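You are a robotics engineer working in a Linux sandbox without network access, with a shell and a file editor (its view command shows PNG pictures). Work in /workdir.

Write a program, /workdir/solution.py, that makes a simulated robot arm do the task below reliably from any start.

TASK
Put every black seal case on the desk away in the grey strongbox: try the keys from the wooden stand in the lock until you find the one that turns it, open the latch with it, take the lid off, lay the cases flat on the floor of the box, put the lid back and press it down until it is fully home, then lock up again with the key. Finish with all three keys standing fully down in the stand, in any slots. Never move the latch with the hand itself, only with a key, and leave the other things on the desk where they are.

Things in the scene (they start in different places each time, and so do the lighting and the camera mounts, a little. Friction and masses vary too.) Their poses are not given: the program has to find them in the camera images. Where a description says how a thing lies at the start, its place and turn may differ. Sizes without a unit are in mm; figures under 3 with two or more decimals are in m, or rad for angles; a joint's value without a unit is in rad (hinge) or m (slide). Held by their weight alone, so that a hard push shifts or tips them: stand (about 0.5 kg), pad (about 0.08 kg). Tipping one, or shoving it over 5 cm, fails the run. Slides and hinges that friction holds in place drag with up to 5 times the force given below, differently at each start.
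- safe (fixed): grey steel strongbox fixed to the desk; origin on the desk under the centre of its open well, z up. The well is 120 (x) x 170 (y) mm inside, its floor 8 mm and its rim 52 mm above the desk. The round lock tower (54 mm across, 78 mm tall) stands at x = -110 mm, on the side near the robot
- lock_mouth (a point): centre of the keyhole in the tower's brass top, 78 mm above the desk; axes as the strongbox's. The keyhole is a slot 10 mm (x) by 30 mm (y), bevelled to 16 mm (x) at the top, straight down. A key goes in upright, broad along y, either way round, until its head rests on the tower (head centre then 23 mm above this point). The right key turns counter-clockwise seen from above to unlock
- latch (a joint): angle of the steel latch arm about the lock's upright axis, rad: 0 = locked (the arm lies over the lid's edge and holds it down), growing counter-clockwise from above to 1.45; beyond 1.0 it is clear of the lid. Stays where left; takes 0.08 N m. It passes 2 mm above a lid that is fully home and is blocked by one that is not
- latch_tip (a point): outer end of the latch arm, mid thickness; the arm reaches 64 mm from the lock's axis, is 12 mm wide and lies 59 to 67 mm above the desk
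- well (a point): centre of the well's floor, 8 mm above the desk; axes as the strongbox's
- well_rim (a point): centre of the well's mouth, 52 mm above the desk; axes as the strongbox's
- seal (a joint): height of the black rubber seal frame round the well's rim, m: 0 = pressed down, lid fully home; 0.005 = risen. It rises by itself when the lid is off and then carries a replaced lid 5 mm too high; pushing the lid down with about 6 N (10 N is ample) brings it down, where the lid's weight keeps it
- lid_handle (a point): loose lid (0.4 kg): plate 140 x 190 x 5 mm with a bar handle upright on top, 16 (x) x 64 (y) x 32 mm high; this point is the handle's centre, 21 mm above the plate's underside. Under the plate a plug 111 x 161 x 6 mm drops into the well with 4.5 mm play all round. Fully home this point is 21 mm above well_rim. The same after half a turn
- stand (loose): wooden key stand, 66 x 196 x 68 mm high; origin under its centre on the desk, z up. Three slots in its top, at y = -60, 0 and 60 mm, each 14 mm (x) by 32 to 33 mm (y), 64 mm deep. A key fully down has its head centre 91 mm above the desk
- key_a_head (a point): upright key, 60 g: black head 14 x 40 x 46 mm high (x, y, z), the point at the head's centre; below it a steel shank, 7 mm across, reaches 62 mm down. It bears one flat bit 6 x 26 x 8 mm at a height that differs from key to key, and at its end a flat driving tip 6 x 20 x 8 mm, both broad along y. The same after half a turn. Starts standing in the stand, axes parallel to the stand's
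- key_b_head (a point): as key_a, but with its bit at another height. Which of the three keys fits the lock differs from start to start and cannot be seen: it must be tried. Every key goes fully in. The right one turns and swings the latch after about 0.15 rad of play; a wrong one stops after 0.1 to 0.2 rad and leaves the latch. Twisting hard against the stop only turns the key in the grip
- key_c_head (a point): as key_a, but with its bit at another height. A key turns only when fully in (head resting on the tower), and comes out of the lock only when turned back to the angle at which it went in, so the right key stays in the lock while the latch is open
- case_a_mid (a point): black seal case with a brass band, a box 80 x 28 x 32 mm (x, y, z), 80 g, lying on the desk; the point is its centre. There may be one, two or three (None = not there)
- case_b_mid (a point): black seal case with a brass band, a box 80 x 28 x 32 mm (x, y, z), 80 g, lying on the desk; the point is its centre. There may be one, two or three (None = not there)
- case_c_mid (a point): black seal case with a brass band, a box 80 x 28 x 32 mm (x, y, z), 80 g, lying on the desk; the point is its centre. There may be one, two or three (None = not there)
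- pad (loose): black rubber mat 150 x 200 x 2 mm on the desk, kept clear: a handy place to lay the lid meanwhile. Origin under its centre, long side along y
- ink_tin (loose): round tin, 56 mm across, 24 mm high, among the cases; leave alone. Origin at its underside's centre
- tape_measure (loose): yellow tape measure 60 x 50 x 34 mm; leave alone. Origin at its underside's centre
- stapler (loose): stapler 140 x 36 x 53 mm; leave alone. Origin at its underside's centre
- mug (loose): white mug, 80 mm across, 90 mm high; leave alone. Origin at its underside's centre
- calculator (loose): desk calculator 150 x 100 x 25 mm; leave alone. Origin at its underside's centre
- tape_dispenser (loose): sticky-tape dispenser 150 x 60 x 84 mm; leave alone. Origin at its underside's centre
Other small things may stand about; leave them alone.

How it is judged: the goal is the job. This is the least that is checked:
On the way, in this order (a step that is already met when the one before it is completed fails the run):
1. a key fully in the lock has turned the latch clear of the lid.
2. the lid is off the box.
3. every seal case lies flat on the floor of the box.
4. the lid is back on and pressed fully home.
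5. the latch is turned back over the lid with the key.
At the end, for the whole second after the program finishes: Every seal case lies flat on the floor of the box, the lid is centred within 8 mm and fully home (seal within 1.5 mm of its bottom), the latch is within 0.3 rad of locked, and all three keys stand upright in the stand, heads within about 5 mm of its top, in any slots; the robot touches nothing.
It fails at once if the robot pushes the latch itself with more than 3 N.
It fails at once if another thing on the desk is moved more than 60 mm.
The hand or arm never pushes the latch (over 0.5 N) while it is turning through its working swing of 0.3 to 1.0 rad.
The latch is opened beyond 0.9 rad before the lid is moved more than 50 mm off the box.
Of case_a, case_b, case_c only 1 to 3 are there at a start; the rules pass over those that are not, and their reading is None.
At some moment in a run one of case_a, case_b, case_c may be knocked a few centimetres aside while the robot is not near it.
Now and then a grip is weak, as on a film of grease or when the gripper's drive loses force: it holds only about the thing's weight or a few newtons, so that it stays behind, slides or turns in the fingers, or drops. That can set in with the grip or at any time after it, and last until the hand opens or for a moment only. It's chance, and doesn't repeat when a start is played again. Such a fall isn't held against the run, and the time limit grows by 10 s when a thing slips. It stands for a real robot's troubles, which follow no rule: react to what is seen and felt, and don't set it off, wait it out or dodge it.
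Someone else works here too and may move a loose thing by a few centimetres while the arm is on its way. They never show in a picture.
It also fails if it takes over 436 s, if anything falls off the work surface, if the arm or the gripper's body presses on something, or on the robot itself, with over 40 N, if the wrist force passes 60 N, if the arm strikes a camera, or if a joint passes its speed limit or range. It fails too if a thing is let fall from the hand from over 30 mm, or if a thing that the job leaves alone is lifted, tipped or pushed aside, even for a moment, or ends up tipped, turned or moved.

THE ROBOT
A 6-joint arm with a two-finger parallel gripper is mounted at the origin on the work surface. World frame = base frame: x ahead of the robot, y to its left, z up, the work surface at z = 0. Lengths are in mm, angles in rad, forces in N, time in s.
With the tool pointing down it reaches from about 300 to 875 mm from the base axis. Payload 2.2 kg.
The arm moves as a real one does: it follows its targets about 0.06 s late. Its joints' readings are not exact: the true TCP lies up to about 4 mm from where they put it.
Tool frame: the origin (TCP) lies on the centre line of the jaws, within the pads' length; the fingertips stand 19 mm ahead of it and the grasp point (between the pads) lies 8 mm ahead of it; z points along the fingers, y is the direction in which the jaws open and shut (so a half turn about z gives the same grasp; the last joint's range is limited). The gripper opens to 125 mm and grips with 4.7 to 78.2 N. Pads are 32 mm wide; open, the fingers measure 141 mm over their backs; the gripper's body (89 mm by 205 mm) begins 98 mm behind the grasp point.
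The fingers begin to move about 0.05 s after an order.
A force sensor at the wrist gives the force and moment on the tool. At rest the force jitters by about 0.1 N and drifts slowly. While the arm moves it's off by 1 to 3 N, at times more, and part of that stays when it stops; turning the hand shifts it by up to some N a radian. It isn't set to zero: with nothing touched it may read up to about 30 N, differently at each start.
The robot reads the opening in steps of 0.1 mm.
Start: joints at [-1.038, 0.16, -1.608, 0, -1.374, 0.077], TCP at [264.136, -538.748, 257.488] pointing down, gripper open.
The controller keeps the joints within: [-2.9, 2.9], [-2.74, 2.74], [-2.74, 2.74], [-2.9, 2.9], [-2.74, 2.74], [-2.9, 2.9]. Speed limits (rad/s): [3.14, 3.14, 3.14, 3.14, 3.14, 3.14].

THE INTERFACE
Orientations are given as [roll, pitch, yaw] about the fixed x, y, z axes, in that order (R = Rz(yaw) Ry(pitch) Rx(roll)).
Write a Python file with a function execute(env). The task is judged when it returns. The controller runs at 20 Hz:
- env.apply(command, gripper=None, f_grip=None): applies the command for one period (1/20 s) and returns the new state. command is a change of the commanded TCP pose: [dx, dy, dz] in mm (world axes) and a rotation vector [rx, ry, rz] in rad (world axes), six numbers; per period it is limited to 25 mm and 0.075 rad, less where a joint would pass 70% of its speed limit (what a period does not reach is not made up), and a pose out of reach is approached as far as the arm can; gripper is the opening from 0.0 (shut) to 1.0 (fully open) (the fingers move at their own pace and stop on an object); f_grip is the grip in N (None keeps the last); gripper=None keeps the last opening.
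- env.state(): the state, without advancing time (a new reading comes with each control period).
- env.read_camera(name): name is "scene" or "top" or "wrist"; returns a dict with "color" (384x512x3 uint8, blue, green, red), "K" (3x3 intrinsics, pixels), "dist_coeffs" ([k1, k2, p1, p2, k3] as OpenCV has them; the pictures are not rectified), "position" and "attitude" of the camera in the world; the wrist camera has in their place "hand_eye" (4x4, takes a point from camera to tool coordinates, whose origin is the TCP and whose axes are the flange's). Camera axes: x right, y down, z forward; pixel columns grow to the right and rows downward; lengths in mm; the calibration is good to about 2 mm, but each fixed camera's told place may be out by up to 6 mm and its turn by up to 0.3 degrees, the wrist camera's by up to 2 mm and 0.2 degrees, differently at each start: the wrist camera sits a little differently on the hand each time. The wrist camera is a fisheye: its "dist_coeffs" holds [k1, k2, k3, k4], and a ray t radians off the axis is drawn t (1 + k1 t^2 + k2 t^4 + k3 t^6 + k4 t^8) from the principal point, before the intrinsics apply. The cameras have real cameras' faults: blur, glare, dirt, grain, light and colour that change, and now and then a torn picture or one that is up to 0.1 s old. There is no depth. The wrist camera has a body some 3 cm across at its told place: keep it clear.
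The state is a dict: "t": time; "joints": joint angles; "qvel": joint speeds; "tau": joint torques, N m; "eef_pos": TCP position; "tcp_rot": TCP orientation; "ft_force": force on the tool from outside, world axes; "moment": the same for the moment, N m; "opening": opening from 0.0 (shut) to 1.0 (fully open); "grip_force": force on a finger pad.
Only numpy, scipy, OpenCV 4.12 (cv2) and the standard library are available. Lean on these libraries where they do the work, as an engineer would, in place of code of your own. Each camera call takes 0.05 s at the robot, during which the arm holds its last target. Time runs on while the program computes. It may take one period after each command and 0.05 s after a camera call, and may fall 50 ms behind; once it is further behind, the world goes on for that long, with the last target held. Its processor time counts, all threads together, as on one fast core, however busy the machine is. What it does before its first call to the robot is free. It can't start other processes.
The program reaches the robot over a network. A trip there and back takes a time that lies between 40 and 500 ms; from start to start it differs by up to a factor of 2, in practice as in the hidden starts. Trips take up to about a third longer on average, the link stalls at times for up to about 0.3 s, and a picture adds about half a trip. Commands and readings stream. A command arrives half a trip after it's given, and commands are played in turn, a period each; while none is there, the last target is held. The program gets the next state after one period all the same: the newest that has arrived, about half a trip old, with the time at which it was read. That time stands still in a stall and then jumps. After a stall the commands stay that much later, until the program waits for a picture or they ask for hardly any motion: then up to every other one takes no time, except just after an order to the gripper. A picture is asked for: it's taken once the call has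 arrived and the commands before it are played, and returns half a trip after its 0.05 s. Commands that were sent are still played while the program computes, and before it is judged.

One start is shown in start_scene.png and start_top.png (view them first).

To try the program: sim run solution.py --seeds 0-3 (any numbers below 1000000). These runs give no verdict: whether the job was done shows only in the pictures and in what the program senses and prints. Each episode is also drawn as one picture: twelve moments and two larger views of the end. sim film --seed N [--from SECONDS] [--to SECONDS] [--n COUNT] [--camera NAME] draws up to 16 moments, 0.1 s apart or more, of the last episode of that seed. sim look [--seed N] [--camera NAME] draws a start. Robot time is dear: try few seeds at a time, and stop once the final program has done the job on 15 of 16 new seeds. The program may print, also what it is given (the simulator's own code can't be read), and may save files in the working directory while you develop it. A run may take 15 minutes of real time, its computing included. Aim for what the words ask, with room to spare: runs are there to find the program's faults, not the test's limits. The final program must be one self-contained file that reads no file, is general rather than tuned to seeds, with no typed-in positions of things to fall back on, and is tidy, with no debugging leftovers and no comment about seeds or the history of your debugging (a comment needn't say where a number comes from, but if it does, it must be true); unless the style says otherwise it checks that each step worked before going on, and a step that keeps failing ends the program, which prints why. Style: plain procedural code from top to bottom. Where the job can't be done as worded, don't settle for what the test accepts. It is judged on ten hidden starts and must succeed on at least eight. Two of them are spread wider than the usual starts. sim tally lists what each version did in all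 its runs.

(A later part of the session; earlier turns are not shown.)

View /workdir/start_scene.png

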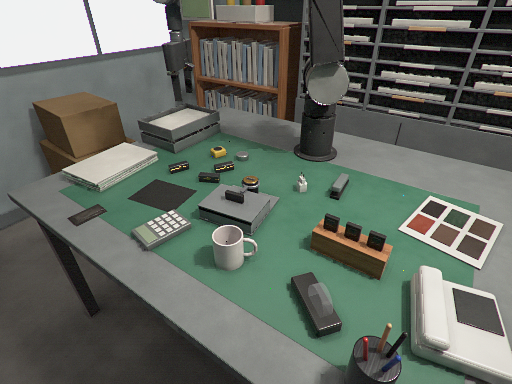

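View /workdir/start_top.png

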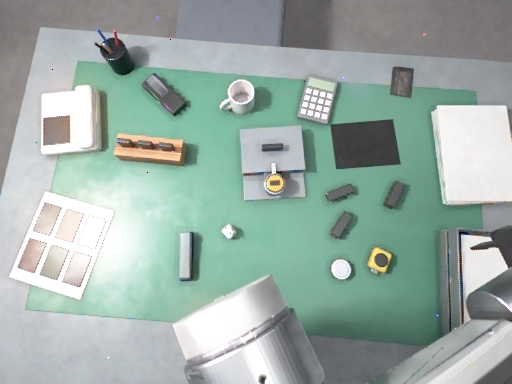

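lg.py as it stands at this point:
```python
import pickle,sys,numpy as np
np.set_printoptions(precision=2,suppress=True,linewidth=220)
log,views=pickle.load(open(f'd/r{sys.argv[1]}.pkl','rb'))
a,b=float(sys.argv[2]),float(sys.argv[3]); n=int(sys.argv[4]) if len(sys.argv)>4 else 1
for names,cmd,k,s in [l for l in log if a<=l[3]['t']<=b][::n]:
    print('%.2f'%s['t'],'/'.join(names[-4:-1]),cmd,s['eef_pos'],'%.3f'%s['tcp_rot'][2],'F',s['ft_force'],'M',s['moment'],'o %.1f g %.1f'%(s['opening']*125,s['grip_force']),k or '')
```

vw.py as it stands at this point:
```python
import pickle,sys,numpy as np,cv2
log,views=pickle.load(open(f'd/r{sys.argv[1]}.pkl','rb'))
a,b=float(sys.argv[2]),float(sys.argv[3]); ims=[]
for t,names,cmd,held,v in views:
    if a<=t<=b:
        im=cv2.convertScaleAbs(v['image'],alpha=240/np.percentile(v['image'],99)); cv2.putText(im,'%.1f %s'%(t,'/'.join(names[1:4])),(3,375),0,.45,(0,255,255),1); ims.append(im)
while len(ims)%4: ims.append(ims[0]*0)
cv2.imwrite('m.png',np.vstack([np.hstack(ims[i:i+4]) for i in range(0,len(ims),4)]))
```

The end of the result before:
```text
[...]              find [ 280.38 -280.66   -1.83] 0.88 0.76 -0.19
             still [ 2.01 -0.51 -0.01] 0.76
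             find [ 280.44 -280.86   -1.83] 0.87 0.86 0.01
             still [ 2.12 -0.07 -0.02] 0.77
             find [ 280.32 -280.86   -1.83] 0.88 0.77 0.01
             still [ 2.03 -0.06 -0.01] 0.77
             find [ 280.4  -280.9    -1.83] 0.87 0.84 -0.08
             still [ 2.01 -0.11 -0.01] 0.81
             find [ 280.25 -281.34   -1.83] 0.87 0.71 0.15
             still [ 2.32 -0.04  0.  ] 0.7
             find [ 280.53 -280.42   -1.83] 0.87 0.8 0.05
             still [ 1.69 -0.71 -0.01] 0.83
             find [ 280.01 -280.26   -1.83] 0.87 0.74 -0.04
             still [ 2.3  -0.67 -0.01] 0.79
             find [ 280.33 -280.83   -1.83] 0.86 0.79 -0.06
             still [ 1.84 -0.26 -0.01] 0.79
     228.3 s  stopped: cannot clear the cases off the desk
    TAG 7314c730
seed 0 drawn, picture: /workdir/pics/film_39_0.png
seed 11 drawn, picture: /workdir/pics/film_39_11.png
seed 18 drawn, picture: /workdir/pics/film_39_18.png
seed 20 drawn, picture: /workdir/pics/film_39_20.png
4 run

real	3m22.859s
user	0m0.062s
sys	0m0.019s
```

```bash
cd /workdir; python3 lg.py 11 1 4.5; python3 lg.py 11 27 34 3; python3 lg.py 20 146 152 2; python3 lg.py 0 130 140 4; python3 vw.py 0 0 200
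```

View /workdir/m.png

View /workdir/pics/film_39_20.png

```text
1.02 start/hold [0. 0. 0. 0. 0.] [ 262.29 -533.9   251.84] -1.115 F [-7.64  4.66 -5.7 ] M [ 0.01  0.03 -0.02] o 125.0 g 0.0 
1.07 start/hold [0. 0. 0. 0. 0.] [ 262.29 -533.9   251.85] -1.115 F [-7.68  4.65 -6.09] M [ 0.02  0.04 -0.03] o 125.0 g 0.0 
1.12 start/hold [0. 0. 0. 0. 0.] [ 262.29 -533.9   251.85] -1.115 F [-7.83  4.74 -5.83] M [ 0.03  0.02 -0.02] o 125.0 g 0.0 
1.17 start/hold [0. 0. 0. 0. 0.] [ 262.29 -533.91  251.85] -1.115 F [-7.79  4.81 -6.05] M [ 0.03  0.04 -0.02] o 125.0 g 0.0 
1.22 start/hold [0. 0. 0. 0. 0.] [ 262.29 -533.91  251.85] -1.115 F [-7.77  4.69 -5.83] M [ 0.03  0.02 -0.02] o 125.0 g 0.0 
1.27 start [0. 0. 0. 0. 0.] [ 262.29 -533.91  251.84] -1.115 F [-7.78  4.9  -5.73] M [ 0.01  0.02 -0.03] o 125.0 g 0.0 
1.32 start [0. 0. 3. 0. 0.] [ 262.3  -533.9   251.85] -1.115 F [-7.77  4.51 -5.88] M [ 0.03  0.01 -0.03] o 125.0 g 0.0 
1.37 start [0. 0. 3. 0. 0.] [ 262.29 -533.91  251.85] -1.115 F [-7.75  4.67 -5.81] M [ 0.04  0.01 -0.02] o 125.0 g 0.0 
1.42 start [0. 0. 3. 0. 0.] [ 262.29 -533.9   251.84] -1.115 F [-7.8   4.9  -5.71] M [ 0.02  0.02 -0.02] o 125.0 g 0.0 
1.47 start [0. 0. 3. 0. 0.] [ 262.21 -533.68  252.07] -1.116 F [-7.38  4.01 -7.56] M [-0.    0.01 -0.01] o 125.0 g 0.0 
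1.52 start [0. 0. 3. 0. 0.] [ 262.21 -533.73  253.9 ] -1.115 F [-7.78  5.85 -6.38] M [ 0.11  0.06 -0.03] o 125.0 g 0.0 
1.57 start/hold [0. 0. 3. 0. 0.] [ 262.98 -535.55  256.59] -1.115 F [-7.48  4.37 -4.66] M [-0.02  0.01 -0.04] o 125.0 g 0.0 
1.62 start/hold [0. 0. 3. 0. 0.] [ 263.39 -536.67  258.14] -1.115 F [-8.22  4.4  -5.01] M [ 0.02  0.02 -0.02] o 125.0 g 0.0 
1.67 start/hold [0. 0. 3. 0. 0.] [ 263.54 -537.08  258.56] -1.115 F [-7.84  4.51 -5.41] M [ 0.02  0.02 -0.03] o 125.0 g 0.0 
1.72 start/hold [0. 0. 3. 0. 0.] [ 263.67 -537.28  258.78] -1.115 F [-7.85  4.42 -5.88] M [ 0.03  0.02 -0.03] o 125.0 g 0.0 
1.77 start [0. 0. 3. 0. 0.] [ 263.82 -537.61  259.24] -1.115 F [-7.75  5.08 -5.3 ] M [ 0.04  0.03 -0.02] o 125.0 g 0.0 
1.82 start [0. 0. 0. 0. 0.] [ 263.94 -538.01  259.7 ] -1.115 F [-7.74  4.69 -5.52] M [ 0.04  0.03 -0.02] o 125.0 g 0.0 
1.87 start [0. 0. 0. 0. 0.] [ 263.98 -538.21  259.98] -1.115 F [-7.92  4.8  -5.84] M [ 0.04  0.03 -0.03] o 125.0 g 0.0 
1.92 start [0. 0. 0. 0. 0.] [ 264.   -538.25  260.15] -1.115 F [-7.88  5.05 -5.94] M [ 0.04  0.03 -0.01] o 125.0 g 0.0 
1.97 start [0. 0. 0. 0. 0.] [ 264.04 -538.38  260.2 ] -1.115 F [-8.08  5.35 -5.62] M [ 0.1   0.05 -0.03] o 125.0 g 0.0 
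2.02 start [0. 0. 0. 0. 0.] [ 264.32 -538.96  259.65] -1.115 F [-7.24  4.02 -5.56] M [-0.01 -0.   -0.03] o 125.0 g 0.0 
2.07 start [0. 0. 0. 0. 0.] [ 264.28 -538.83  258.79] -1.115 F [-7.91  4.77 -6.32] M [ 0.04  0.02 -0.02] o 125.0 g 0.0 
2.12 start [0. 0. 0. 0. 0.] [ 264.18 -538.73  258.51] -1.115 F [-7.73  5.01 -5.89] M [ 0.06  0.04 -0.01] o 125.0 g 0.0 
2.17 start [0. 0. 0. 0. 0.] [ 264.31 -538.92  258.57] -1.115 F [-7.51  4.83 -5.64] M [ 0.04  0.03 -0.01] o 125.0 g 0.0 
2.22 start [0. 0. 0. 0. 0.] [ 264.36 -539.    258.52] -1.115 F [-7.81  4.8  -5.71] M [ 0.03  0.02 -0.02] o 125.0 g 0.0 
2.27 start [0. 0. 0. 0. 0.] [ 264.31 -538.95  258.32] -1.115 F [-7.96  4.89 -5.6 ] M [ 0.03  0.02 -0.02] o 125.0 g 0.0 
2.32 start [0. 0. 0. 0. 0.] [ 264.26 -538.85  258.09] -1.115 F [-7.65  4.58 -5.93] M [ 0.06  0.04 -0.03] o 125.0 g 0.0 
2.37 start [0. 0. 0. 0. 0.] [ 264.23 -538.78  257.9 ] -1.115 F [-7.48  4.9  -5.63] M [ 0.04  0.02 -0.02] o 125.0 g 0.0 
2.42 start [0. 0. 0. 0. 0.] [ 264.21 -538.76  257.78] -1.115 F [-7.55  4.5  -5.59] M [ 0.04  0.04 -0.02] o 125.0 g 0.0 
2.47 start [0. 0. 0. 0. 0.] [ 264.19 -538.74  257.7 ] -1.115 F [-7.83  4.55 -5.79] M [ 0.04  0.02 -0.03] o 125.0 g 0.0 
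2.52 start/hold [0. 0. 0. 0. 0.] [ 264.18 -538.74  257.64] -1.115 F [-7.68  4.96 -5.47] M [ 0.04  0.   -0.01] o 125.0 g 0.0 
2.57 start/hold [0. 0. 0. 0. 0.] [ 264.11 -538.78  257.62] -1.115 F [-7.8   4.92 -5.67] M [ 0.04  0.03 -0.02] o 125.0 g 0.0 
2.62 start/hold [0. 0. 0. 0. 0.] [ 264.09 -538.79  257.59] -1.115 F [-7.81  4.6  -5.66] M [ 0.03  0.03 -0.03] o 125.0 g 0.0 
2.67 start/hold [0. 0. 0. 0. 0.] [ 264.12 -538.77  257.56] -1.115 F [-7.87  4.73 -5.31] M [ 0.04  0.03 -0.03] o 125.0 g 0.0 
2.72 start [0. 0. 0. 0. 0.] [ 264.1  -538.77  257.55] -1.115 F [-7.99  4.73 -5.6 ] M [ 0.05  0.02 -0.03] o 125.0 g 0.0 
2.77 start [0. 0. 3. 0. 0.] [ 264.09 -538.78  257.53] -1.115 F [-7.7   4.6  -5.72] M [ 0.05  0.01 -0.02] o 125.0 g 0.0 
2.82 start [0. 0. 3. 0. 0.] [ 264.11 -538.76  257.52] -1.115 F [-7.62  4.68 -5.76] M [ 0.04  0.01 -0.03] o 125.0 g 0.0 
2.87 start [0. 0. 3. 0. 0.] [ 264.11 -538.77  257.52] -1.115 F [-7.75  4.72 -5.64] M [ 0.04  0.02 -0.03] o 125.0 g 0.0 
2.92 start [0. 0. 3. 0. 0.] [ 264.07 -538.72  257.53] -1.115 F [-7.74  4.17 -5.83] M [-0.01  0.   -0.04] o 125.0 g 0.0 
2.97 start [0. 0. 3. 0. 0.] [ 263.83 -538.26  257.96] -1.115 F [-8.06  4.8  -5.63] M [ 0.08  0.03 -0.02] o 125.0 g 0.0 
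3.02 start [0. 0. 3. 0. 0.] [ 263.85 -538.42  258.63] -1.115 F [-7.68  5.04 -5.54] M [ 0.03  0.03 -0.03] o 125.0 g 0.0 
3.07 start [0. 0. 3. 0. 0.] [ 263.97 -538.54  258.9 ] -1.115 F [-7.59  4.8  -5.37] M [ 0.02  0.01 -0.03] o 125.0 g 0.0 
3.12 start [0. 0. 3. 0. 0.] [ 263.9  -538.41  258.94] -1.115 F [-8.03  4.66 -6.02] M [ 0.05  0.04 -0.02] o 125.0 g 0.0 
3.17 start [0. 0. 3. 0. 0.] [ 263.86 -538.4   259.12] -1.115 F [-7.99  4.56 -5.81] M [ 0.03  0.02 -0.03] o 125.0 g 0.0 
3.22 start/hold [0. 0. 3. 0. 0.] [ 263.94 -538.5   259.43] -1.115 F [-7.95  4.59 -5.85] M [ 0.03  0.03 -0.03] o 125.0 g 0.0 
3.27 start/hold [0. 0. 3. 0. 0.] [ 264.02 -538.6   259.73] -1.115 F [-7.73  4.85 -6.03] M [ 0.03  0.04 -0.02] o 125.0 g 0.0 
3.32 start/hold [0. 0. 3. 0. 0.] [ 264.03 -538.68  259.96] -1.115 F [-7.84  4.63 -5.69] M [ 0.03  0.01 -0.04] o 125.0 g 0.0 
3.37 start/hold [0. 0. 3. 0. 0.] [ 264.07 -538.71  260.12] -1.115 F [-7.73  4.83 -5.7 ] M [ 0.05  0.02 -0.01] o 125.0 g 0.0 
3.42 start/hold [0. 0. 3. 0. 0.] [ 264.09 -538.72  260.22] -1.115 F [-7.59  4.91 -5.82] M [ 0.04  0.03 -0.02] o 125.0 g 0.0 
3.47 start/hold [0. 0. 3. 0. 0.] [ 264.08 -538.74  260.29] -1.115 F [-7.82  4.77 -5.62] M [ 0.04  0.03 -0.02] o 125.0 g 0.0 
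3.52 start/hold [0. 0. 3. 0. 0.] [ 264.08 -538.75  260.34] -1.115 F [-7.98  4.71 -5.88] M [ 0.04  0.01 -0.02] o 125.0 g 0.0 
3.57 start/hold [0. 0. 3. 0. 0.] [ 264.1  -538.75  260.38] -1.115 F [-7.66  4.71 -5.77] M [ 0.05  0.03 -0.02] o 125.0 g 0.0 
3.62 start/hold [0. 0. 3. 0. 0.] [ 264.09 -538.76  260.41] -1.115 F [-7.76  4.65 -5.89] M [ 0.04  0.02 -0.04] o 125.0 g 0.0 
3.67 start/hold [0. 0. 3. 0. 0.] [ 264.09 -538.77  260.43] -1.115 F [-7.82  4.82 -5.7 ] M [ 0.04  0.02 -0.03] o 125.0 g 0.0 
3.72 start/hold [0. 0. 3. 0. 0.] [ 264.1  -538.77  260.45] -1.115 F [-7.8   4.77 -6.07] M [ 0.04  0.03 -0.01] o 125.0 g 0.0 
3.77 start/hold [0. 0. 3. 0. 0.] [ 264.1  -538.77  260.46] -1.115 F [-7.83  4.81 -5.9 ] M [ 0.04  0.01 -0.02] o 125.0 g 0.0 
3.82 start/hold [0. 0. 3. 0. 0.] [ 264.1  -538.77  260.47] -1.115 F [-7.8   4.91 -5.92] M [ 0.04  0.03 -0.02] o 125.0 g 0.0 
3.87 start/hold [0. 0. 3. 0. 0.] [ 264.1  -538.77  260.47] -1.115 F [-7.74  4.77 -6.09] M [ 0.05  0.03 -0.04] o 125.0 g 0.0 
3.92 take_view/take_view/hold [ 264.1  -538.77  260.47   -1.11    0.  ] [ 264.1  -538.77  260.48] -1.115 F [-7.59  5.   -5.75] M [ 0.05  0.03 -0.02] o 125.0 g 0.0 
3.97 take_view/take_view/hold [ 264.1  -538.77  260.47   -1.11    0.  ] [ 264.1  -538.77  260.48] -1.115 F [-7.72  4.72 -5.93] M [ 0.03  0.02 -0.03] o 125.0 g 0.0 
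4.02 take_view/take_view/hold [ 264.1  -538.77  260.47   -1.11    0.  ] [ 264.1  -538.77  260.48] -1.115 F [-7.67  4.91 -5.8 ] M [ 0.04  0.03 -0.03] o 125.0 g 0.0 
4.07 take_view/take_view/hold [ 264.1  -538.77  260.47   -1.11    0.  ] [ 264.1  -538.77  260.49] -1.115 F [-7.84  4.71 -5.76] M [ 0.04  0.02 -0.03] o 125.0 g 0.0 
4.12 take_view/take_view/hold [ 264.1  -538.77  260.47   -1.11    0.  ] [ 264.1  -538.77  260.49] -1.115 F [-7.87  4.67 -5.68] M [ 0.03  0.02 -0.04] o 125.0 g 0.0 
4.17 take_view/take_view/hold [ 264.1  -538.77  260.47   -1.11    0.  ] [ 264.1  -538.77  260.49] -1.115 F [-7.87  4.85 -5.88] M [ 0.04  0.03 -0.01] o 125.0 g 0.0 
27.04 hold_key_in_lock/insert_key/feel [440.2   34.86 187.1   -0.23   0.  ] [441.07  35.1  190.84] -0.234 F [-7.8   4.62 -6.19] M [-0.01  0.05  0.06] o 39.8 g 35.0 
27.19 hold_key_in_lock/insert_key/feel [440.2   34.86 185.15  -0.23   0.  ] [441.43  35.16 189.05] -0.234 F [-7.47  4.79 -6.47] M [-0.01  0.05  0.06] o 39.8 g 35.0 
27.34 hold_key_in_lock/insert_key/feel [440.2   34.86 183.2   -0.23   0.  ] [440.59  35.01 186.07] -0.234 F [-7.8   4.84 -6.45] M [-0.02  0.04  0.06] o 39.8 g 35.0 
27.49 hold_key_in_lock/insert_key/feel [440.2   34.86 181.25  -0.23   0.  ] [440.4   34.96 183.82] -0.234 F [-7.55  4.88 -6.23] M [-0.02  0.05  0.05] o 39.8 g 35.0 
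27.64 hold_key_in_lock/insert_key/feel [440.2   34.86 179.3   -0.23   0.  ] [440.31  34.95 181.74] -0.234 F [-7.89  4.28 -6.16] M [-0.02  0.04  0.05] o 39.8 g 35.0 
27.79 hold_key_in_lock/insert_key/feel [440.2   34.86 177.35  -0.23   0.  ] [440.27  34.94 179.75] -0.234 F [-8.    4.98 -6.31] M [-0.01  0.05  0.06] o 39.8 g 35.0 
27.94 hold_key_in_lock/insert_key/feel [440.2   34.86 175.4   -0.23   0.  ] [440.25  34.94 177.78] -0.234 F [-7.81  5.11 -6.52] M [-0.03  0.05  0.06] o 39.8 g 35.0 
28.09 hold_key_in_lock/insert_key/feel [440.2   34.86 173.45  -0.23   0.  ] [440.24  34.93 175.81] -0.234 F [-7.76  4.91 -5.93] M [-0.02  0.04  0.06] o 39.8 g 35.0 
28.24 hold_key_in_lock/insert_key/feel [440.2   34.86 171.5   -0.23   0.  ] [440.24  34.93 173.86] -0.234 F [-7.89  4.6  -6.15] M [-0.02  0.04  0.08] o 39.8 g 35.0 
28.39 hold_key_in_lock/insert_key/feel [440.2   34.86 169.55  -0.23   0.  ] [440.24  34.94 171.91] -0.234 F [-7.58  4.8  -6.43] M [-0.02  0.03  0.06] o 39.8 g 35.0 
28.54 hold_key_in_lock/insert_key/feel [440.2   34.86 167.6   -0.23   0.  ] [440.24  34.94 169.97] -0.234 F [-7.7   5.36 -6.07] M [-0.02  0.04  0.07] o 39.8 g 35.0 
28.69 hold_key_in_lock/insert_key/feel [440.2   34.86 165.65  -0.23   0.  ] [440.24  34.93 168.01] -0.234 F [-7.67  4.83 -6.2 ] M [-0.02  0.05  0.06] o 39.8 g 35.0 
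28.84 hold_key_in_lock/insert_key/feel [440.2   34.86 163.7   -0.23   0.  ] [439.55  34.93 166.17] -0.234 F [-9.52  5.13 -3.21] M [0.15 0.6  0.05] o 39.8 g 35.0 
28.99 hold_key_in_lock/insert_key/feel [440.2   34.86 161.75  -0.23   0.  ] [439.3   34.93 163.7 ] -0.234 F [-9.45  5.06 -4.43] M [0.15 0.7  0.07] o 39.8 g 35.0 
29.14 hold_key_in_lock/insert_key/feel [440.2   34.86 159.8   -0.23   0.  ] [439.17  35.   161.64] -0.234 F [-10.23   5.37  -6.13] M [0.14 0.85 0.05] o 39.8 g 35.0 
29.29 hold_key_in_lock/insert_key/feel [440.2   34.86 157.85  -0.23   0.  ] [439.28  35.1  159.83] -0.234 F [-10.63   5.72  -5.66] M [0.23 1.05 0.06] o 39.8 g 35.0 
29.44 hold_key_in_lock/insert_key/feel [440.2   34.86 155.9   -0.23   0.  ] [439.38  35.17 157.96] -0.234 F [-11.07   5.69  -5.59] M [0.26 1.2  0.08] o 39.8 g 35.0 
29.59 hold_key_in_lock/insert_key/feel [440.2   34.86 153.95  -0.23   0.  ] [439.44  35.22 156.05] -0.235 F [-11.64   5.64  -5.56] M [0.3  1.36 0.06] o 39.8 g 35.0 
29.74 hold_key_in_lock/insert_key/feel [440.2   34.86 152.    -0.23   0.  ] [439.5   35.27 154.11] -0.235 F [-12.39   5.99  -5.67] M [0.33 1.5  0.06] o 39.8 g 35.0 
29.89 hold_key_in_lock/insert_key/feel [440.2   34.86 150.05  -0.23   0.  ] [439.54  35.19 152.19] -0.234 F [-12.73   6.15  -4.99] M [0.39 1.64 0.07] o 39.8 g 35.0 
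30.04 hold_key_in_lock/insert_key/feel [440.2   34.86 148.1   -0.23   0.  ] [439.52  35.15 150.24] -0.234 F [-12.86   5.92  -5.25] M [0.39 1.66 0.07] o 39.8 g 35.0 
30.19 hold_key_in_lock/insert_key/feel [440.2   34.86 146.15  -0.23   0.  ] [439.5   35.15 148.28] -0.234 F [-13.03   6.23  -5.62] M [0.36 1.66 0.06] o 39.8 g 35.0 
30.34 hold_key_in_lock/insert_key/feel [440.2   34.86 144.2   -0.23   0.  ] [439.47  35.14 146.32] -0.234 F [-13.01   5.7   -5.44] M [0.38 1.67 0.06] o 39.8 g 35.0 
30.49 hold_key_in_lock/insert_key/feel [440.2   34.86 142.25  -0.23   0.  ] [439.46  35.14 144.37] -0.234 F [-13.03   6.3   -5.62] M [0.38 1.68 0.06] o 39.8 g 35.0 
30.64 hold_key_in_lock/insert_key/feel [440.2   34.86 140.3   -0.23   0.  ] [439.43  35.14 142.41] -0.234 F [-12.76   6.36  -5.27] M [0.37 1.69 0.08] o 39.8 g 35.0 
30.79 hold_key_in_lock/insert_key/feel [440.2   34.86 138.35  -0.23   0.  ] [439.41  35.14 140.45] -0.234 F [-13.26   6.06  -5.44] M [0.39 1.68 0.07] o 39.8 g 35.0 
30.94 hold_key_in_lock/insert_key/feel [440.2   34.86 136.4   -0.23   0.  ] [439.4   35.13 138.5 ] -0.234 F [-13.11   5.96  -5.46] M [0.39 1.69 0.06] o 39.8 g 35.0 
31.09 hold_key_in_lock/insert_key/feel [440.2   34.86 134.45  -0.23   0.  ] [439.38  35.13 136.54] -0.234 F [-12.9    6.28  -5.58] M [0.39 1.7  0.07] o 39.8 g 35.0 
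31.24 hold_key_in_lock/insert_key/feel [440.2   34.86 132.5   -0.23   0.  ] [439.36  35.13 134.58] -0.234 F [-13.2    6.27  -5.51] M [0.39 1.71 0.07] o 39.8 g 35.0 
31.39 hold_key_in_lock/insert_key/feel [440.2   34.86 130.55  -0.23   0.  ] [439.35  35.13 132.62] -0.234 F [-13.34   5.96  -5.37] M [0.39 1.72 0.06] o 39.8 g 35.0 
31.54 hold_key_in_lock/insert_key/feel [440.2   34.86 128.6   -0.23   0.  ] [439.33  35.12 130.67] -0.234 F [-13.32   6.32  -5.19] M [0.39 1.71 0.06] o 39.8 g 35.0 
31.69 hold_key_in_lock/insert_key/feel [440.2   34.86 126.65  -0.23   0.  ] [439.31  35.12 128.71] -0.234 F [-13.32   6.1   -5.4 ] M [0.4  1.72 0.07] o 39.8 g 35.0 
31.84 hold_key_in_lock/insert_key/feel [440.2   34.86 124.7   -0.23   0.  ] [439.3   35.12 126.76] -0.234 F [-13.19   6.31  -5.24] M [0.38 1.72 0.07] o 39.8 g 35.0 
31.99 hold_key_in_lock/insert_key/feel [440.2   34.86 122.75  -0.23   0.  ] [439.28  35.11 124.79] -0.234 F [-13.04   6.11  -5.39] M [0.4  1.72 0.06] o 39.8 g 35.0 
32.14 hold_key_in_lock/insert_key/feel [440.2   34.86 120.8   -0.23   0.  ] [439.27  35.11 122.84] -0.234 F [-13.51   6.07  -4.86] M [0.4  1.72 0.06] o 39.8 g 35.0 
32.29 hold_key_in_lock/insert_key/feel [440.2   34.86 118.85  -0.23   0.  ] [439.25  35.11 120.89] -0.234 F [-13.72   6.31  -5.22] M [0.38 1.72 0.06] o 39.8 g 35.0 
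32.44 hold_key_in_lock/insert_key/feel [440.2   34.86 116.9   -0.23   0.  ] [439.25  35.11 118.93] -0.234 F [-13.46   5.95  -5.  ] M [0.39 1.72 0.07] o 39.8 g 35.0 
32.59 hold_key_in_lock/insert_key/feel [440.2   34.86 114.95  -0.23   0.  ] [439.23  35.1  116.98] -0.234 F [-13.62   6.06  -5.64] M [0.4  1.74 0.07] o 39.8 g 35.0 
32.74 hold_key_in_lock/insert_key/feel [440.2   34.86 113.    -0.23   0.  ] [439.23  35.1  115.02] -0.234 F [-13.53   6.44  -4.87] M [0.41 1.73 0.08] o 39.8 g 35.0 
32.89 hold_key_in_lock/insert_key/feel [440.2   34.86 111.3   -0.23   0.  ] [439.26  35.08 113.05] -0.234 F [-13.2    6.11  -5.24] M [0.39 1.74 0.06] o 39.8 g 35.0 
33.04 hold_key_in_lock/insert_key/feel [440.2   34.86 110.1   -0.23   0.  ] [439.24  35.09 111.16] -0.234 F [-13.23   6.38  -5.62] M [0.39 1.74 0.07] o 39.8 g 35.0 
33.19 hold_key_in_lock/insert_key/feel [440.2   34.86 108.9   -0.23   0.  ] [439.25  35.09 110.  ] -0.234 F [-13.15   6.41  -5.2 ] M [0.4  1.78 0.07] o 39.8 g 35.0 
< truncated lines 107-112 >
....     0.01   0.  ] [552.56  56.66 149.89] 0.012 F [10.13 -3.07  4.93] M [-0.06 -0.1   0.23] o 36.8 g 0.0 
146.11 look_down/travel/move [549.73  53.13 170.    -0.01   0.  ] [553.35  56.8  167.52] 0.012 F [10.59 -3.71  3.87] M [-0.07 -0.09  0.23] o 36.8 g 0.0 
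146.21 look_down/travel/move [544.78  47.39 170.    -0.05   0.  ] [553.49  56.83 171.95] 0.012 F [11.02 -2.62  3.11] M [-0.05 -0.15  0.25] o 38.9 g 0.0 
146.31 look_down/travel/move [537.48  38.93 170.    -0.1    0.  ] [551.56  56.46 169.89] 0.007 F [11.24 -2.8   1.44] M [-0.04 -0.13  0.25] o 60.2 g 0.0 
146.40 look_down/travel/move [528.    27.93 170.    -0.18   0.  ] [549.16  54.07 169.36] -0.012 F [11.63 -2.37  1.19] M [ 0.   -0.16  0.26] o 84.7 g 0.0 
146.51 look_down/travel/move [516.53  14.62 170.    -0.27   0.  ] [542.62  47.04 169.01] -0.057 F [10.18 -3.6   1.86] M [-0.02 -0.13  0.24] o 114.2 g 0.0 
146.61 look_down/travel/move [503.31  -0.7  170.    -0.37   0.  ] [535.    38.03 169.34] -0.117 F [11.45 -3.38  3.  ] M [-0.01 -0.13  0.24] o 123.7 g 0.0 
146.71 look_down/travel/move [488.64 -17.72 170.    -0.48   0.  ] [525.2   26.59 169.52] -0.193 F [10.98 -1.82  2.31] M [-0.03 -0.12  0.25] o 124.9 g 0.0 
146.81 look_down/travel/move [472.82 -36.07 170.    -0.61   0.  ] [513.44  12.91 169.7 ] -0.284 F [10.29 -0.52  1.58] M [-0.01 -0.11  0.23] o 125.0 g 0.0 
146.91 look_down/travel/move [456.19 -55.36 170.    -0.73   0.  ] [500.05  -2.72 169.89] -0.388 F [13.39 -1.48  2.46] M [-0.02 -0.11  0.22] o 125.0 g 0.0 
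147.01 look_down/travel/move [439.1  -75.18 170.    -0.87   0.  ] [485.61 -19.97 170.08] -0.503 F [12.63 -2.79  3.43] M [-0.03 -0.08  0.21] o 125.0 g 0.0 
147.11 look_down/travel/move [421.92 -95.11 170.    -1.     0.  ] [470.3  -38.51 170.29] -0.627 F [11.36 -1.8   1.28] M [-0.04 -0.1   0.18] o 125.0 g 0.0 
147.21 look_down/travel/move [ 405.02 -114.71  170.     -1.13    0.  ] [453.54 -57.96 170.44] -0.756 F [10.05 -4.04  2.15] M [-0.03 -0.06  0.15] o 125.0 g 0.0 
147.31 look_down/travel/move [ 388.75 -133.58  170.     -1.26    0.  ] [436.46 -77.88 170.59] -0.889 F [10.24 -3.24  2.46] M [-0.04 -0.06  0.13] o 125.0 g 0.0 
147.41 look_down/travel/move [ 373.46 -151.31  170.     -1.38    0.  ] [419.34 -97.84 170.72] -1.022 F [ 9.84 -3.96  3.83] M [-0.04 -0.06  0.1 ] o 125.0 g 0.0 
147.51 look_down/travel/move [ 359.48 -167.53  170.     -1.48    0.  ] [ 402.55 -117.42  170.81] -1.152 F [10.27 -3.25  1.94] M [-0.04 -0.05  0.07] o 125.0 g 0.0 
147.61 look_down/travel/move [ 347.1  -181.88  170.     -1.58    0.  ] [ 386.45 -136.21  170.89] -1.277 F [10.62 -2.42  0.18] M [-0.04 -0.04  0.03] o 125.0 g 0.0 
147.71 look_down/travel/move [ 336.6  -194.07  170.     -1.66    0.  ] [ 371.36 -153.8   170.93] -1.394 F [10.61 -1.35  3.79] M [-0.04 -0.04  0.02] o 125.0 g 0.0 
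147.81 look_down/travel/move [ 328.19 -203.83  170.     -1.73    0.  ] [ 357.63 -169.83  170.95] -1.500 F [11.02 -4.36  2.72] M [-0.05 -0.02 -0.03] o 125.0 g 0.0 
147.91 look_down/travel/move [ 322.04 -210.95  170.     -1.77    0.  ] [ 345.53 -183.92  170.96] -1.594 F [11.34 -2.32  1.94] M [-0.05 -0.02 -0.03] o 125.0 g 0.0 
148.01 look_down/travel/move [ 318.31 -215.28  170.     -1.8     0.  ] [ 335.32 -195.8   170.94] -1.673 F [ 9.56 -3.12  2.76] M [-0.05 -0.01 -0.05] o 125.0 g 0.0 
148.11 take_view/take_view/hold [ 317.05 -216.74  170.     -1.81    0.  ] [ 327.24 -205.19  170.92] -1.735 F [10.75 -3.1   1.74] M [-0.04 -0.02 -0.07] o 125.0 g 0.0 
148.21 take_view/take_view/hold [ 317.05 -216.74  170.     -1.81    0.  ] [ 321.48 -211.92  170.73] -1.780 F [11.1  -3.71  1.1 ] M [-0.06 -0.01 -0.09] o 125.0 g 0.0 
148.31 take_view/take_view/hold [ 317.05 -216.74  170.     -1.81    0.  ] [ 318.08 -215.72  170.38] -1.805 F [11.06 -2.85  1.77] M [-0.05 -0.02 -0.08] o 125.0 g 0.0 
149.32 look_down/take_view/take_view [ 317.05 -216.74  170.     -1.81    0.  ] [ 316.97 -216.58  169.92] -1.812 F [11.51 -2.61  1.93] M [ 0.   -0.06 -0.09] o 125.0 g 0.0 
149.42 look_down/travel/move [ 315.82 -215.78  170.     -1.81    0.  ] [ 316.99 -216.59  169.94] -1.812 F [11.04 -2.57  2.17] M [ 0.   -0.06 -0.1 ] o 125.0 g 0.0 
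149.52 look_down/travel/move [ 307.36 -209.19  170.     -1.82    0.  ] [ 316.98 -216.59  169.93] -1.812 F [11.19 -2.56  1.98] M [-0.   -0.05 -0.08] o 125.0 g 0.0 
149.62 look_down/travel/move [ 296.82 -200.98  170.     -1.82    0.  ] [ 316.99 -216.59  169.94] -1.812 F [11.13 -2.44  1.84] M [ 0.01 -0.06 -0.09] o 125.0 g 0.0 
149.72 take_view/take_view/hold [ 292.13 -197.32  170.     -1.83    0.  ] [ 315.19 -215.78  169.77] -1.816 F [12.87 -5.1   1.98] M [-0.17 -0.25 -0.1 ] o 125.0 g 0.0 
149.82 take_view/take_view/hold [ 292.13 -197.32  170.     -1.83    0.  ] [ 305.14 -208.2   169.45] -1.821 F [11.79 -2.43  2.25] M [-0.01 -0.06 -0.08] o 125.0 g 0.0 
149.92 take_view/take_view/hold [ 292.13 -197.32  170.     -1.83    0.  ] [ 294.68 -199.84  169.8 ] -1.825 F [ 9.31 -1.27  1.87] M [ 0.1   0.06 -0.09] o 125.0 g 0.0 
150.93 look_down/take_view/take_view [ 292.13 -197.32  170.     -1.83    0.  ] [ 291.95 -197.34  169.77] -1.827 F [10.96 -2.46  2.14] M [-0.   -0.06 -0.08] o 125.0 g 0.0 
151.03 stow_cases/stow_case/move [ 292.13 -197.32  170.     -1.83    0.  ] [ 291.98 -197.36  169.78] -1.827 F [11.19 -2.39  2.06] M [-0.01 -0.05 -0.09] o 125.0 g 0.0 
151.12 stow_cases/stow_case/move [ 291.39 -202.88  166.65   -1.83    0.  ] [ 292.04 -197.38  169.88] -1.827 F [11.21 -2.6   1.99] M [-0.   -0.06 -0.08] o 125.0 g 0.0 
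151.22 stow_cases/stow_case/move [ 289.37 -218.08  157.5    -1.83    0.  ] [ 292.06 -197.38  169.94] -1.827 F [11.38 -2.6   2.18] M [ 0.   -0.06 -0.1 ] o 125.0 g 0.0 
151.32 stow_cases/stow_case/move [ 286.61 -238.84  145.     -1.83    0.  ] [ 292.47 -197.64  169.89] -1.825 F [10.86 -1.92  2.08] M [ 0.1  -0.05 -0.08] o 111.9 g 0.0 
151.43 stow_cases/stow_case/move [ 283.86 -259.59  132.5    -1.83    0.  ] [ 293.37 -205.42  166.49] -1.821 F [11.09 -0.71  2.86] M [ 0.13 -0.12 -0.08] o 86.2 g 0.0 
151.53 stow_cases/stow_case/move [ 281.84 -274.79  123.35   -1.83    0.  ] [ 290.69 -222.23  155.79] -1.823 F [11.36 -3.25  2.33] M [ 0.01 -0.11 -0.09] o 58.7 g 0.0 
151.62 stow_cases/stow_case/move [ 281.1  -280.35  120.     -1.83    0.  ] [ 287.43 -241.62  143.42] -1.823 F [11.42 -2.06  2.76] M [ 0.1  -0.09 -0.08] o 47.6 g 0.0 
151.72 stow_cases/stow_case/move [ 281.1  -280.35  114.08   -1.83    0.  ] [ 283.99 -262.22  130.46] -1.826 F [12.12 -3.28  1.22] M [-0.06 -0.06 -0.09] o 46.1 g 0.0 
151.82 stow_cases/stow_case/move [ 281.1  -280.35   98.58   -1.83    0.  ] [ 281.09 -276.24  121.13] -1.828 F [11.17 -4.56  0.29] M [-0.15 -0.04 -0.09] o 46.0 g 0.0 
151.93 stow_cases/stow_case/move [ 281.1  -280.35   79.42   -1.83    0.  ] [ 280.41 -280.48  118.3 ] -1.828 F [10.58 -2.99  1.97] M [-0.04  0.01 -0.09] o 46.0 g 0.0 
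130.03 feel/resting_force/settle [460.46  16.8  148.     1.7    0.  ] [458.32  16.32 145.85] 1.696 F [  4.01   8.48 -18.28] M [ 0.29 -0.25 -0.1 ] o 54.1 g 0.0 
130.22 feel/resting_force/settle [460.46  16.8  148.     1.7    0.  ] [459.31  16.49 146.59] 1.696 F [  4.05   8.61 -16.83] M [ 0.3  -0.27 -0.09] o 54.1 g 0.0 
130.43 take_key_in_lock/grip_key/feel [460.46  16.8  148.     1.7    0.  ] [460.04  16.59 147.47] 1.696 F [  4.42   8.59 -16.43] M [ 0.29 -0.29 -0.09] o 54.1 g 0.0 
130.62 take_key_in_lock/grip_key/feel [460.46  16.8  145.4    1.7    0.  ] [460.42  16.76 147.82] 1.696 F [  4.3    8.56 -16.49] M [ 0.3  -0.25 -0.1 ] o 54.1 g 0.0 
130.82 take_key_in_lock/grip_key/feel [460.46  16.8  142.8    1.7    0.  ] [462.06  16.97 146.86] 1.696 F [  4.92   8.8  -15.96] M [ 0.3  -0.29 -0.1 ] o 54.1 g 0.0 
131.03 take_key_in_lock/grip_key/feel [460.46  16.8  140.2    1.7    0.  ] [461.02  16.84 143.13] 1.696 F [  4.35   9.29 -16.5 ] M [ 0.3  -0.28 -0.08] o 54.1 g 0.0 
131.22 take_key_in_lock/grip_key/feel [460.46  16.8  137.6    1.7    0.  ] [460.68  16.79 140.13] 1.696 F [  4.93   8.58 -16.3 ] M [ 0.3  -0.28 -0.08] o 54.1 g 0.0 
131.43 take_key_in_lock/grip_key/feel [460.46  16.8  136.     1.7    0.  ] [460.56  16.77 137.4 ] 1.696 F [  4.63   8.99 -16.23] M [ 0.31 -0.29 -0.09] o 54.1 g 0.0 
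131.62 take_key_in_lock/grip_key/move [460.46  16.8  129.75   1.7    0.  ] [460.3   16.74 135.81] 1.696 F [  4.21   9.06 -16.57] M [ 0.29 -0.27 -0.09] o 54.1 g 0.0 
131.82 take_key_in_lock/grip_key/grip [460.46  16.8  111.     1.7    0.  ] [462.94  17.05 129.69] 1.696 F [  5.16   9.   -14.54] M [ 0.32 -0.38 -0.09] o 54.1 g 0.0 {'gripper': 0.0, 'f_grip': 35.0}
132.03 take_key_in_lock/grip_key/grip [460.46  16.8  111.     1.7    0.  ] [457.11  16.41 107.76] 1.695 F [  3.75   8.9  -18.39] M [ 0.3  -0.19 -0.09] o 52.0 g 0.0 
132.22 take_key_in_lock/grip_key/grip [460.46  16.8  111.     1.7    0.  ] [459.32  16.68 109.58] 1.695 F [  4.31   8.8  -17.17] M [ 0.3  -0.22 -0.09] o 39.9 g 35.0 
132.43 take_key_in_lock/grip_key/grip [460.46  16.8  111.     1.7    0.  ] [460.02  16.71 110.43] 1.696 F [  4.28   8.49 -17.12] M [ 0.17 -0.18 -0.09] o 39.9 g 35.0 
132.62 feel/resting_force/settle [460.46  16.8  111.     1.7    0.  ] [460.33  16.71 110.76] 1.696 F [  4.2    7.95 -16.96] M [ 0.07 -0.13 -0.1 ] o 39.9 g 35.0 
132.82 feel/resting_force/settle [460.46  16.8  111.     1.7    0.  ] [460.46  16.7  110.9 ] 1.696 F [  4.18   8.28 -17.37] M [ 0.05 -0.09 -0.1 ] o 39.9 g 35.0 
133.03 feel/resting_force/settle [460.46  16.8  111.     1.7    0.  ] [460.5   16.69 110.99] 1.696 F [  4.07   7.99 -17.32] M [ 0.03 -0.12 -0.1 ] o 39.9 g 35.0 
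133.22 hold_key_in_lock/take_key_in_lock/feel [460.46  16.8  110.6    1.7    0.  ] [460.5   16.69 111.  ] 1.696 F [  4.24   8.15 -17.47] M [ 0.02 -0.12 -0.1 ] o 39.9 g 35.0 
133.43 hold_key_in_lock/take_key_in_lock/feel [460.46  16.8  109.     1.7    0.  ] [460.5   16.7  111.01] 1.696 F [  4.12   8.16 -17.15] M [ 0.02 -0.13 -0.1 ] o 39.9 g 35.0 
133.62 hold_key_in_lock/take_key_in_lock/feel [460.46  16.8  107.4    1.7    0.  ] [461.08  16.67 110.15] 1.696 F [  3.22   7.55 -17.  ] M [-0.13  0.01 -0.11] o 39.9 g 35.0 
133.82 hold_key_in_lock/take_key_in_lock/feel [460.46  16.8  105.8    1.7    0.  ] [461.44  16.62 108.95] 1.696 F [ 2.49  7.66 -9.26] M [-0.13  0.45 -0.12] o 39.9 g 35.0 
134.03 with_key/shut_latch/turn_key [460.46  16.8  108.95   1.66   0.  ] [461.53  16.56 108.8 ] 1.696 F [ 0.2   7.94 -0.04] M [ 0.02  1.23 -0.12] o 39.9 g 35.0 
134.22 with_key/shut_latch/turn_key [460.46  16.8  108.95   1.59   0.  ] [461.4   16.61 109.  ] 1.654 F [  3.54   7.35 -13.55] M [-0.12  0.05 -0.08] o 39.9 g 35.0 
134.43 with_key/shut_latch/turn_key [460.46  16.8  108.95   1.52   0.  ] [461.46  16.72 108.99] 1.582 F [  3.     7.68 -13.95] M [ 0.01  0.01 -0.08] o 39.9 g 35.0 
134.62 with_key/shut_latch/turn_key [460.46  16.8  108.95   1.44   0.  ] [461.43  16.73 108.99] 1.510 F [  4.02   7.72 -14.13] M [-0.02  0.06 -0.09] o 39.9 g 35.0 
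134.82 with_key/shut_latch/turn_key [460.46  16.8  108.95   1.37   0.  ] [461.3   16.58 108.99] 1.438 F [  3.49   7.39 -13.  ] M [-0.22  0.19 -0.08] o 39.9 g 35.0 
135.03 with_key/shut_latch/turn_key [460.46  16.8  108.95   1.3    0.  ] [461.19  16.53 108.97] 1.369 F [  2.86   7.24 -12.79] M [-0.27  0.29  0.16] o 39.9 g 35.0 
135.22 with_key/shut_latch/turn_key [460.46  16.8  108.95   1.23   0.  ] [461.14  16.54 108.97] 1.299 F [  2.49   7.14 -13.1 ] M [-0.23  0.27  0.32] o 39.9 g 35.0 
135.43 with_key/shut_latch/turn_key [460.46  16.8  108.95   1.16   0.  ] [461.11  16.54 108.97] 1.227 F [  2.47   7.55 -13.5 ] M [-0.24  0.3   0.32] o 39.9 g 35.0 
135.62 with_key/shut_latch/turn_key [460.46  16.8  108.95   1.08   0.  ] [461.08  16.54 108.96] 1.155 F [  2.39   7.8  -13.12] M [-0.25  0.31  0.32] o 39.9 g 35.0 
135.82 with_key/shut_latch/turn_key [460.46  16.8  108.95   1.01   0.  ] [461.06  16.54 108.96] 1.083 F [  3.01   7.38 -13.37] M [-0.26  0.32  0.31] o 39.9 g 35.0 
136.03 with_key/shut_latch/turn_key [460.46  16.8  108.95   0.94   0.  ] [461.05  16.53 108.96] 1.011 F [  2.83   7.61 -13.18] M [-0.26  0.34  0.31] o 39.9 g 35.0 
136.22 with_key/shut_latch/turn_key [460.46  16.8  108.95   0.87   0.  ] [461.03  16.53 108.95] 0.939 F [  2.55   7.14 -13.51] M [-0.26  0.36  0.32] o 39.9 g 35.0 
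136.43 with_key/shut_latch/turn_key [460.46  16.8  108.95   0.8    0.  ] [461.01  16.54 108.94] 0.867 F [  2.45   7.53 -12.87] M [-0.29  0.37  0.31] o 39.9 g 35.0 
136.62 with_key/shut_latch/turn_key [460.46  16.8  108.95   0.72   0.  ] [460.99  16.53 108.94] 0.795 F [  2.32   7.19 -12.96] M [-0.28  0.39  0.31] o 39.9 g 35.0 
136.82 with_key/shut_latch/turn_key [460.46  16.8  108.95   0.65   0.  ] [460.97  16.52 108.94] 0.723 F [  2.94   7.99 -12.82] M [-0.31  0.41  0.32] o 39.9 g 35.0 
137.03 with_key/shut_latch/turn_key [460.46  16.8  108.95   0.58   0.  ] [460.94  16.51 108.94] 0.651 F [  1.81   7.56 -13.27] M [-0.32  0.42  0.33] o 39.9 g 35.0 
137.22 with_key/shut_latch/turn_key [460.46  16.8  108.95   0.51   0.  ] [460.9   16.51 108.93] 0.579 F [  2.9    7.77 -13.38] M [-0.34  0.43  0.34] o 39.9 g 35.0 
137.43 with_key/shut_latch/turn_key [460.46  16.8  108.95   0.44   0.  ] [460.87  16.49 108.93] 0.507 F [  1.76   7.45 -13.37] M [-0.36  0.46  0.33] o 39.9 g 35.0 
137.62 with_key/shut_latch/turn_key [460.46  16.8  108.95   0.36   0.  ] [460.84  16.49 108.93] 0.435 F [  2.11   7.76 -13.09] M [-0.36  0.5   0.36] o 39.9 g 35.0 
137.82 with_key/shut_latch/turn_key [460.46  16.8  108.95   0.29   0.  ] [460.8   16.48 108.92] 0.363 F [  2.02   8.28 -13.25] M [-0.37  0.53  0.35] o 39.9 g 35.0 
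138.03 with_key/shut_latch/turn_key [460.46  16.8  108.95   0.22   0.  ] [460.76  16.47 108.92] 0.291 F [  1.83   7.63 -13.26] M [-0.39  0.56  0.35] o 39.9 g 35.0 
138.22 with_key/shut_latch/turn_key [460.46  16.8  108.95   0.15   0.  ] [460.72  16.47 108.92] 0.219 F [  2.33   8.28 -12.81] M [-0.38  0.58  0.36] o 39.9 g 35.0 
138.43 with_key/shut_latch/turn_key [460.46  16.8  108.95   0.08   0.  ] [460.67  16.46 108.92] 0.147 F [  2.3    8.85 -13.28] M [-0.38  0.64  0.37] o 39.9 g 35.0 
138.62 with_key/shut_latch/turn_key [460.46  16.8  108.95   0.     0.  ] [460.62  16.46 108.92] 0.075 F [  1.94   8.22 -12.91] M [-0.34  0.66  0.38] o 39.9 g 35.0 
138.82 with_key/shut_latch/turn_key [460.46  16.8  108.95  -0.07   0.  ] [460.65  16.52 108.91] 0.008 F [  2.02   7.73 -13.12] M [-0.21  0.61  0.91] o 40.0 g 35.0 
139.03 shut_latch/turn_key/move [460.46  16.8  108.95  -0.11   0.  ] [460.92  17.05 108.89] -0.058 F [  1.96  10.44 -14.47] M [0.18 0.31 1.39] o 40.2 g 35.0 
139.22 shut_latch/turn_key/move [460.46  16.8  108.95   0.01   0.  ] [461.2   17.21 108.88] -0.096 F [  3.7   10.79 -15.27] M [0.32 0.05 1.03] o 40.4 g 34.9 
139.43 shut_latch/try_key/turn_key [460.46  16.8  108.95   0.08   0.  ] [461.07  17.17 108.87] 0.022 F [  4.08   9.23 -15.12] M [0.25 0.15 0.14] o 40.3 g 35.0 
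139.62 shut_latch/try_key/turn_key [460.46  16.8  108.95   0.13   0.  ] [461.07  17.1  108.86] 0.087 F [  3.67   9.26 -15.38] M [ 0.14  0.11 -0.03] o 40.3 g 35.0 
139.82 shut_latch/try_key/turn_key [460.46  16.8  108.95   0.18   0.  ] [461.2   17.15 108.85] 0.132 F [  3.59   9.28 -15.58] M [ 0.16 -0.04 -0.02] o 40.3 g 35.0
```

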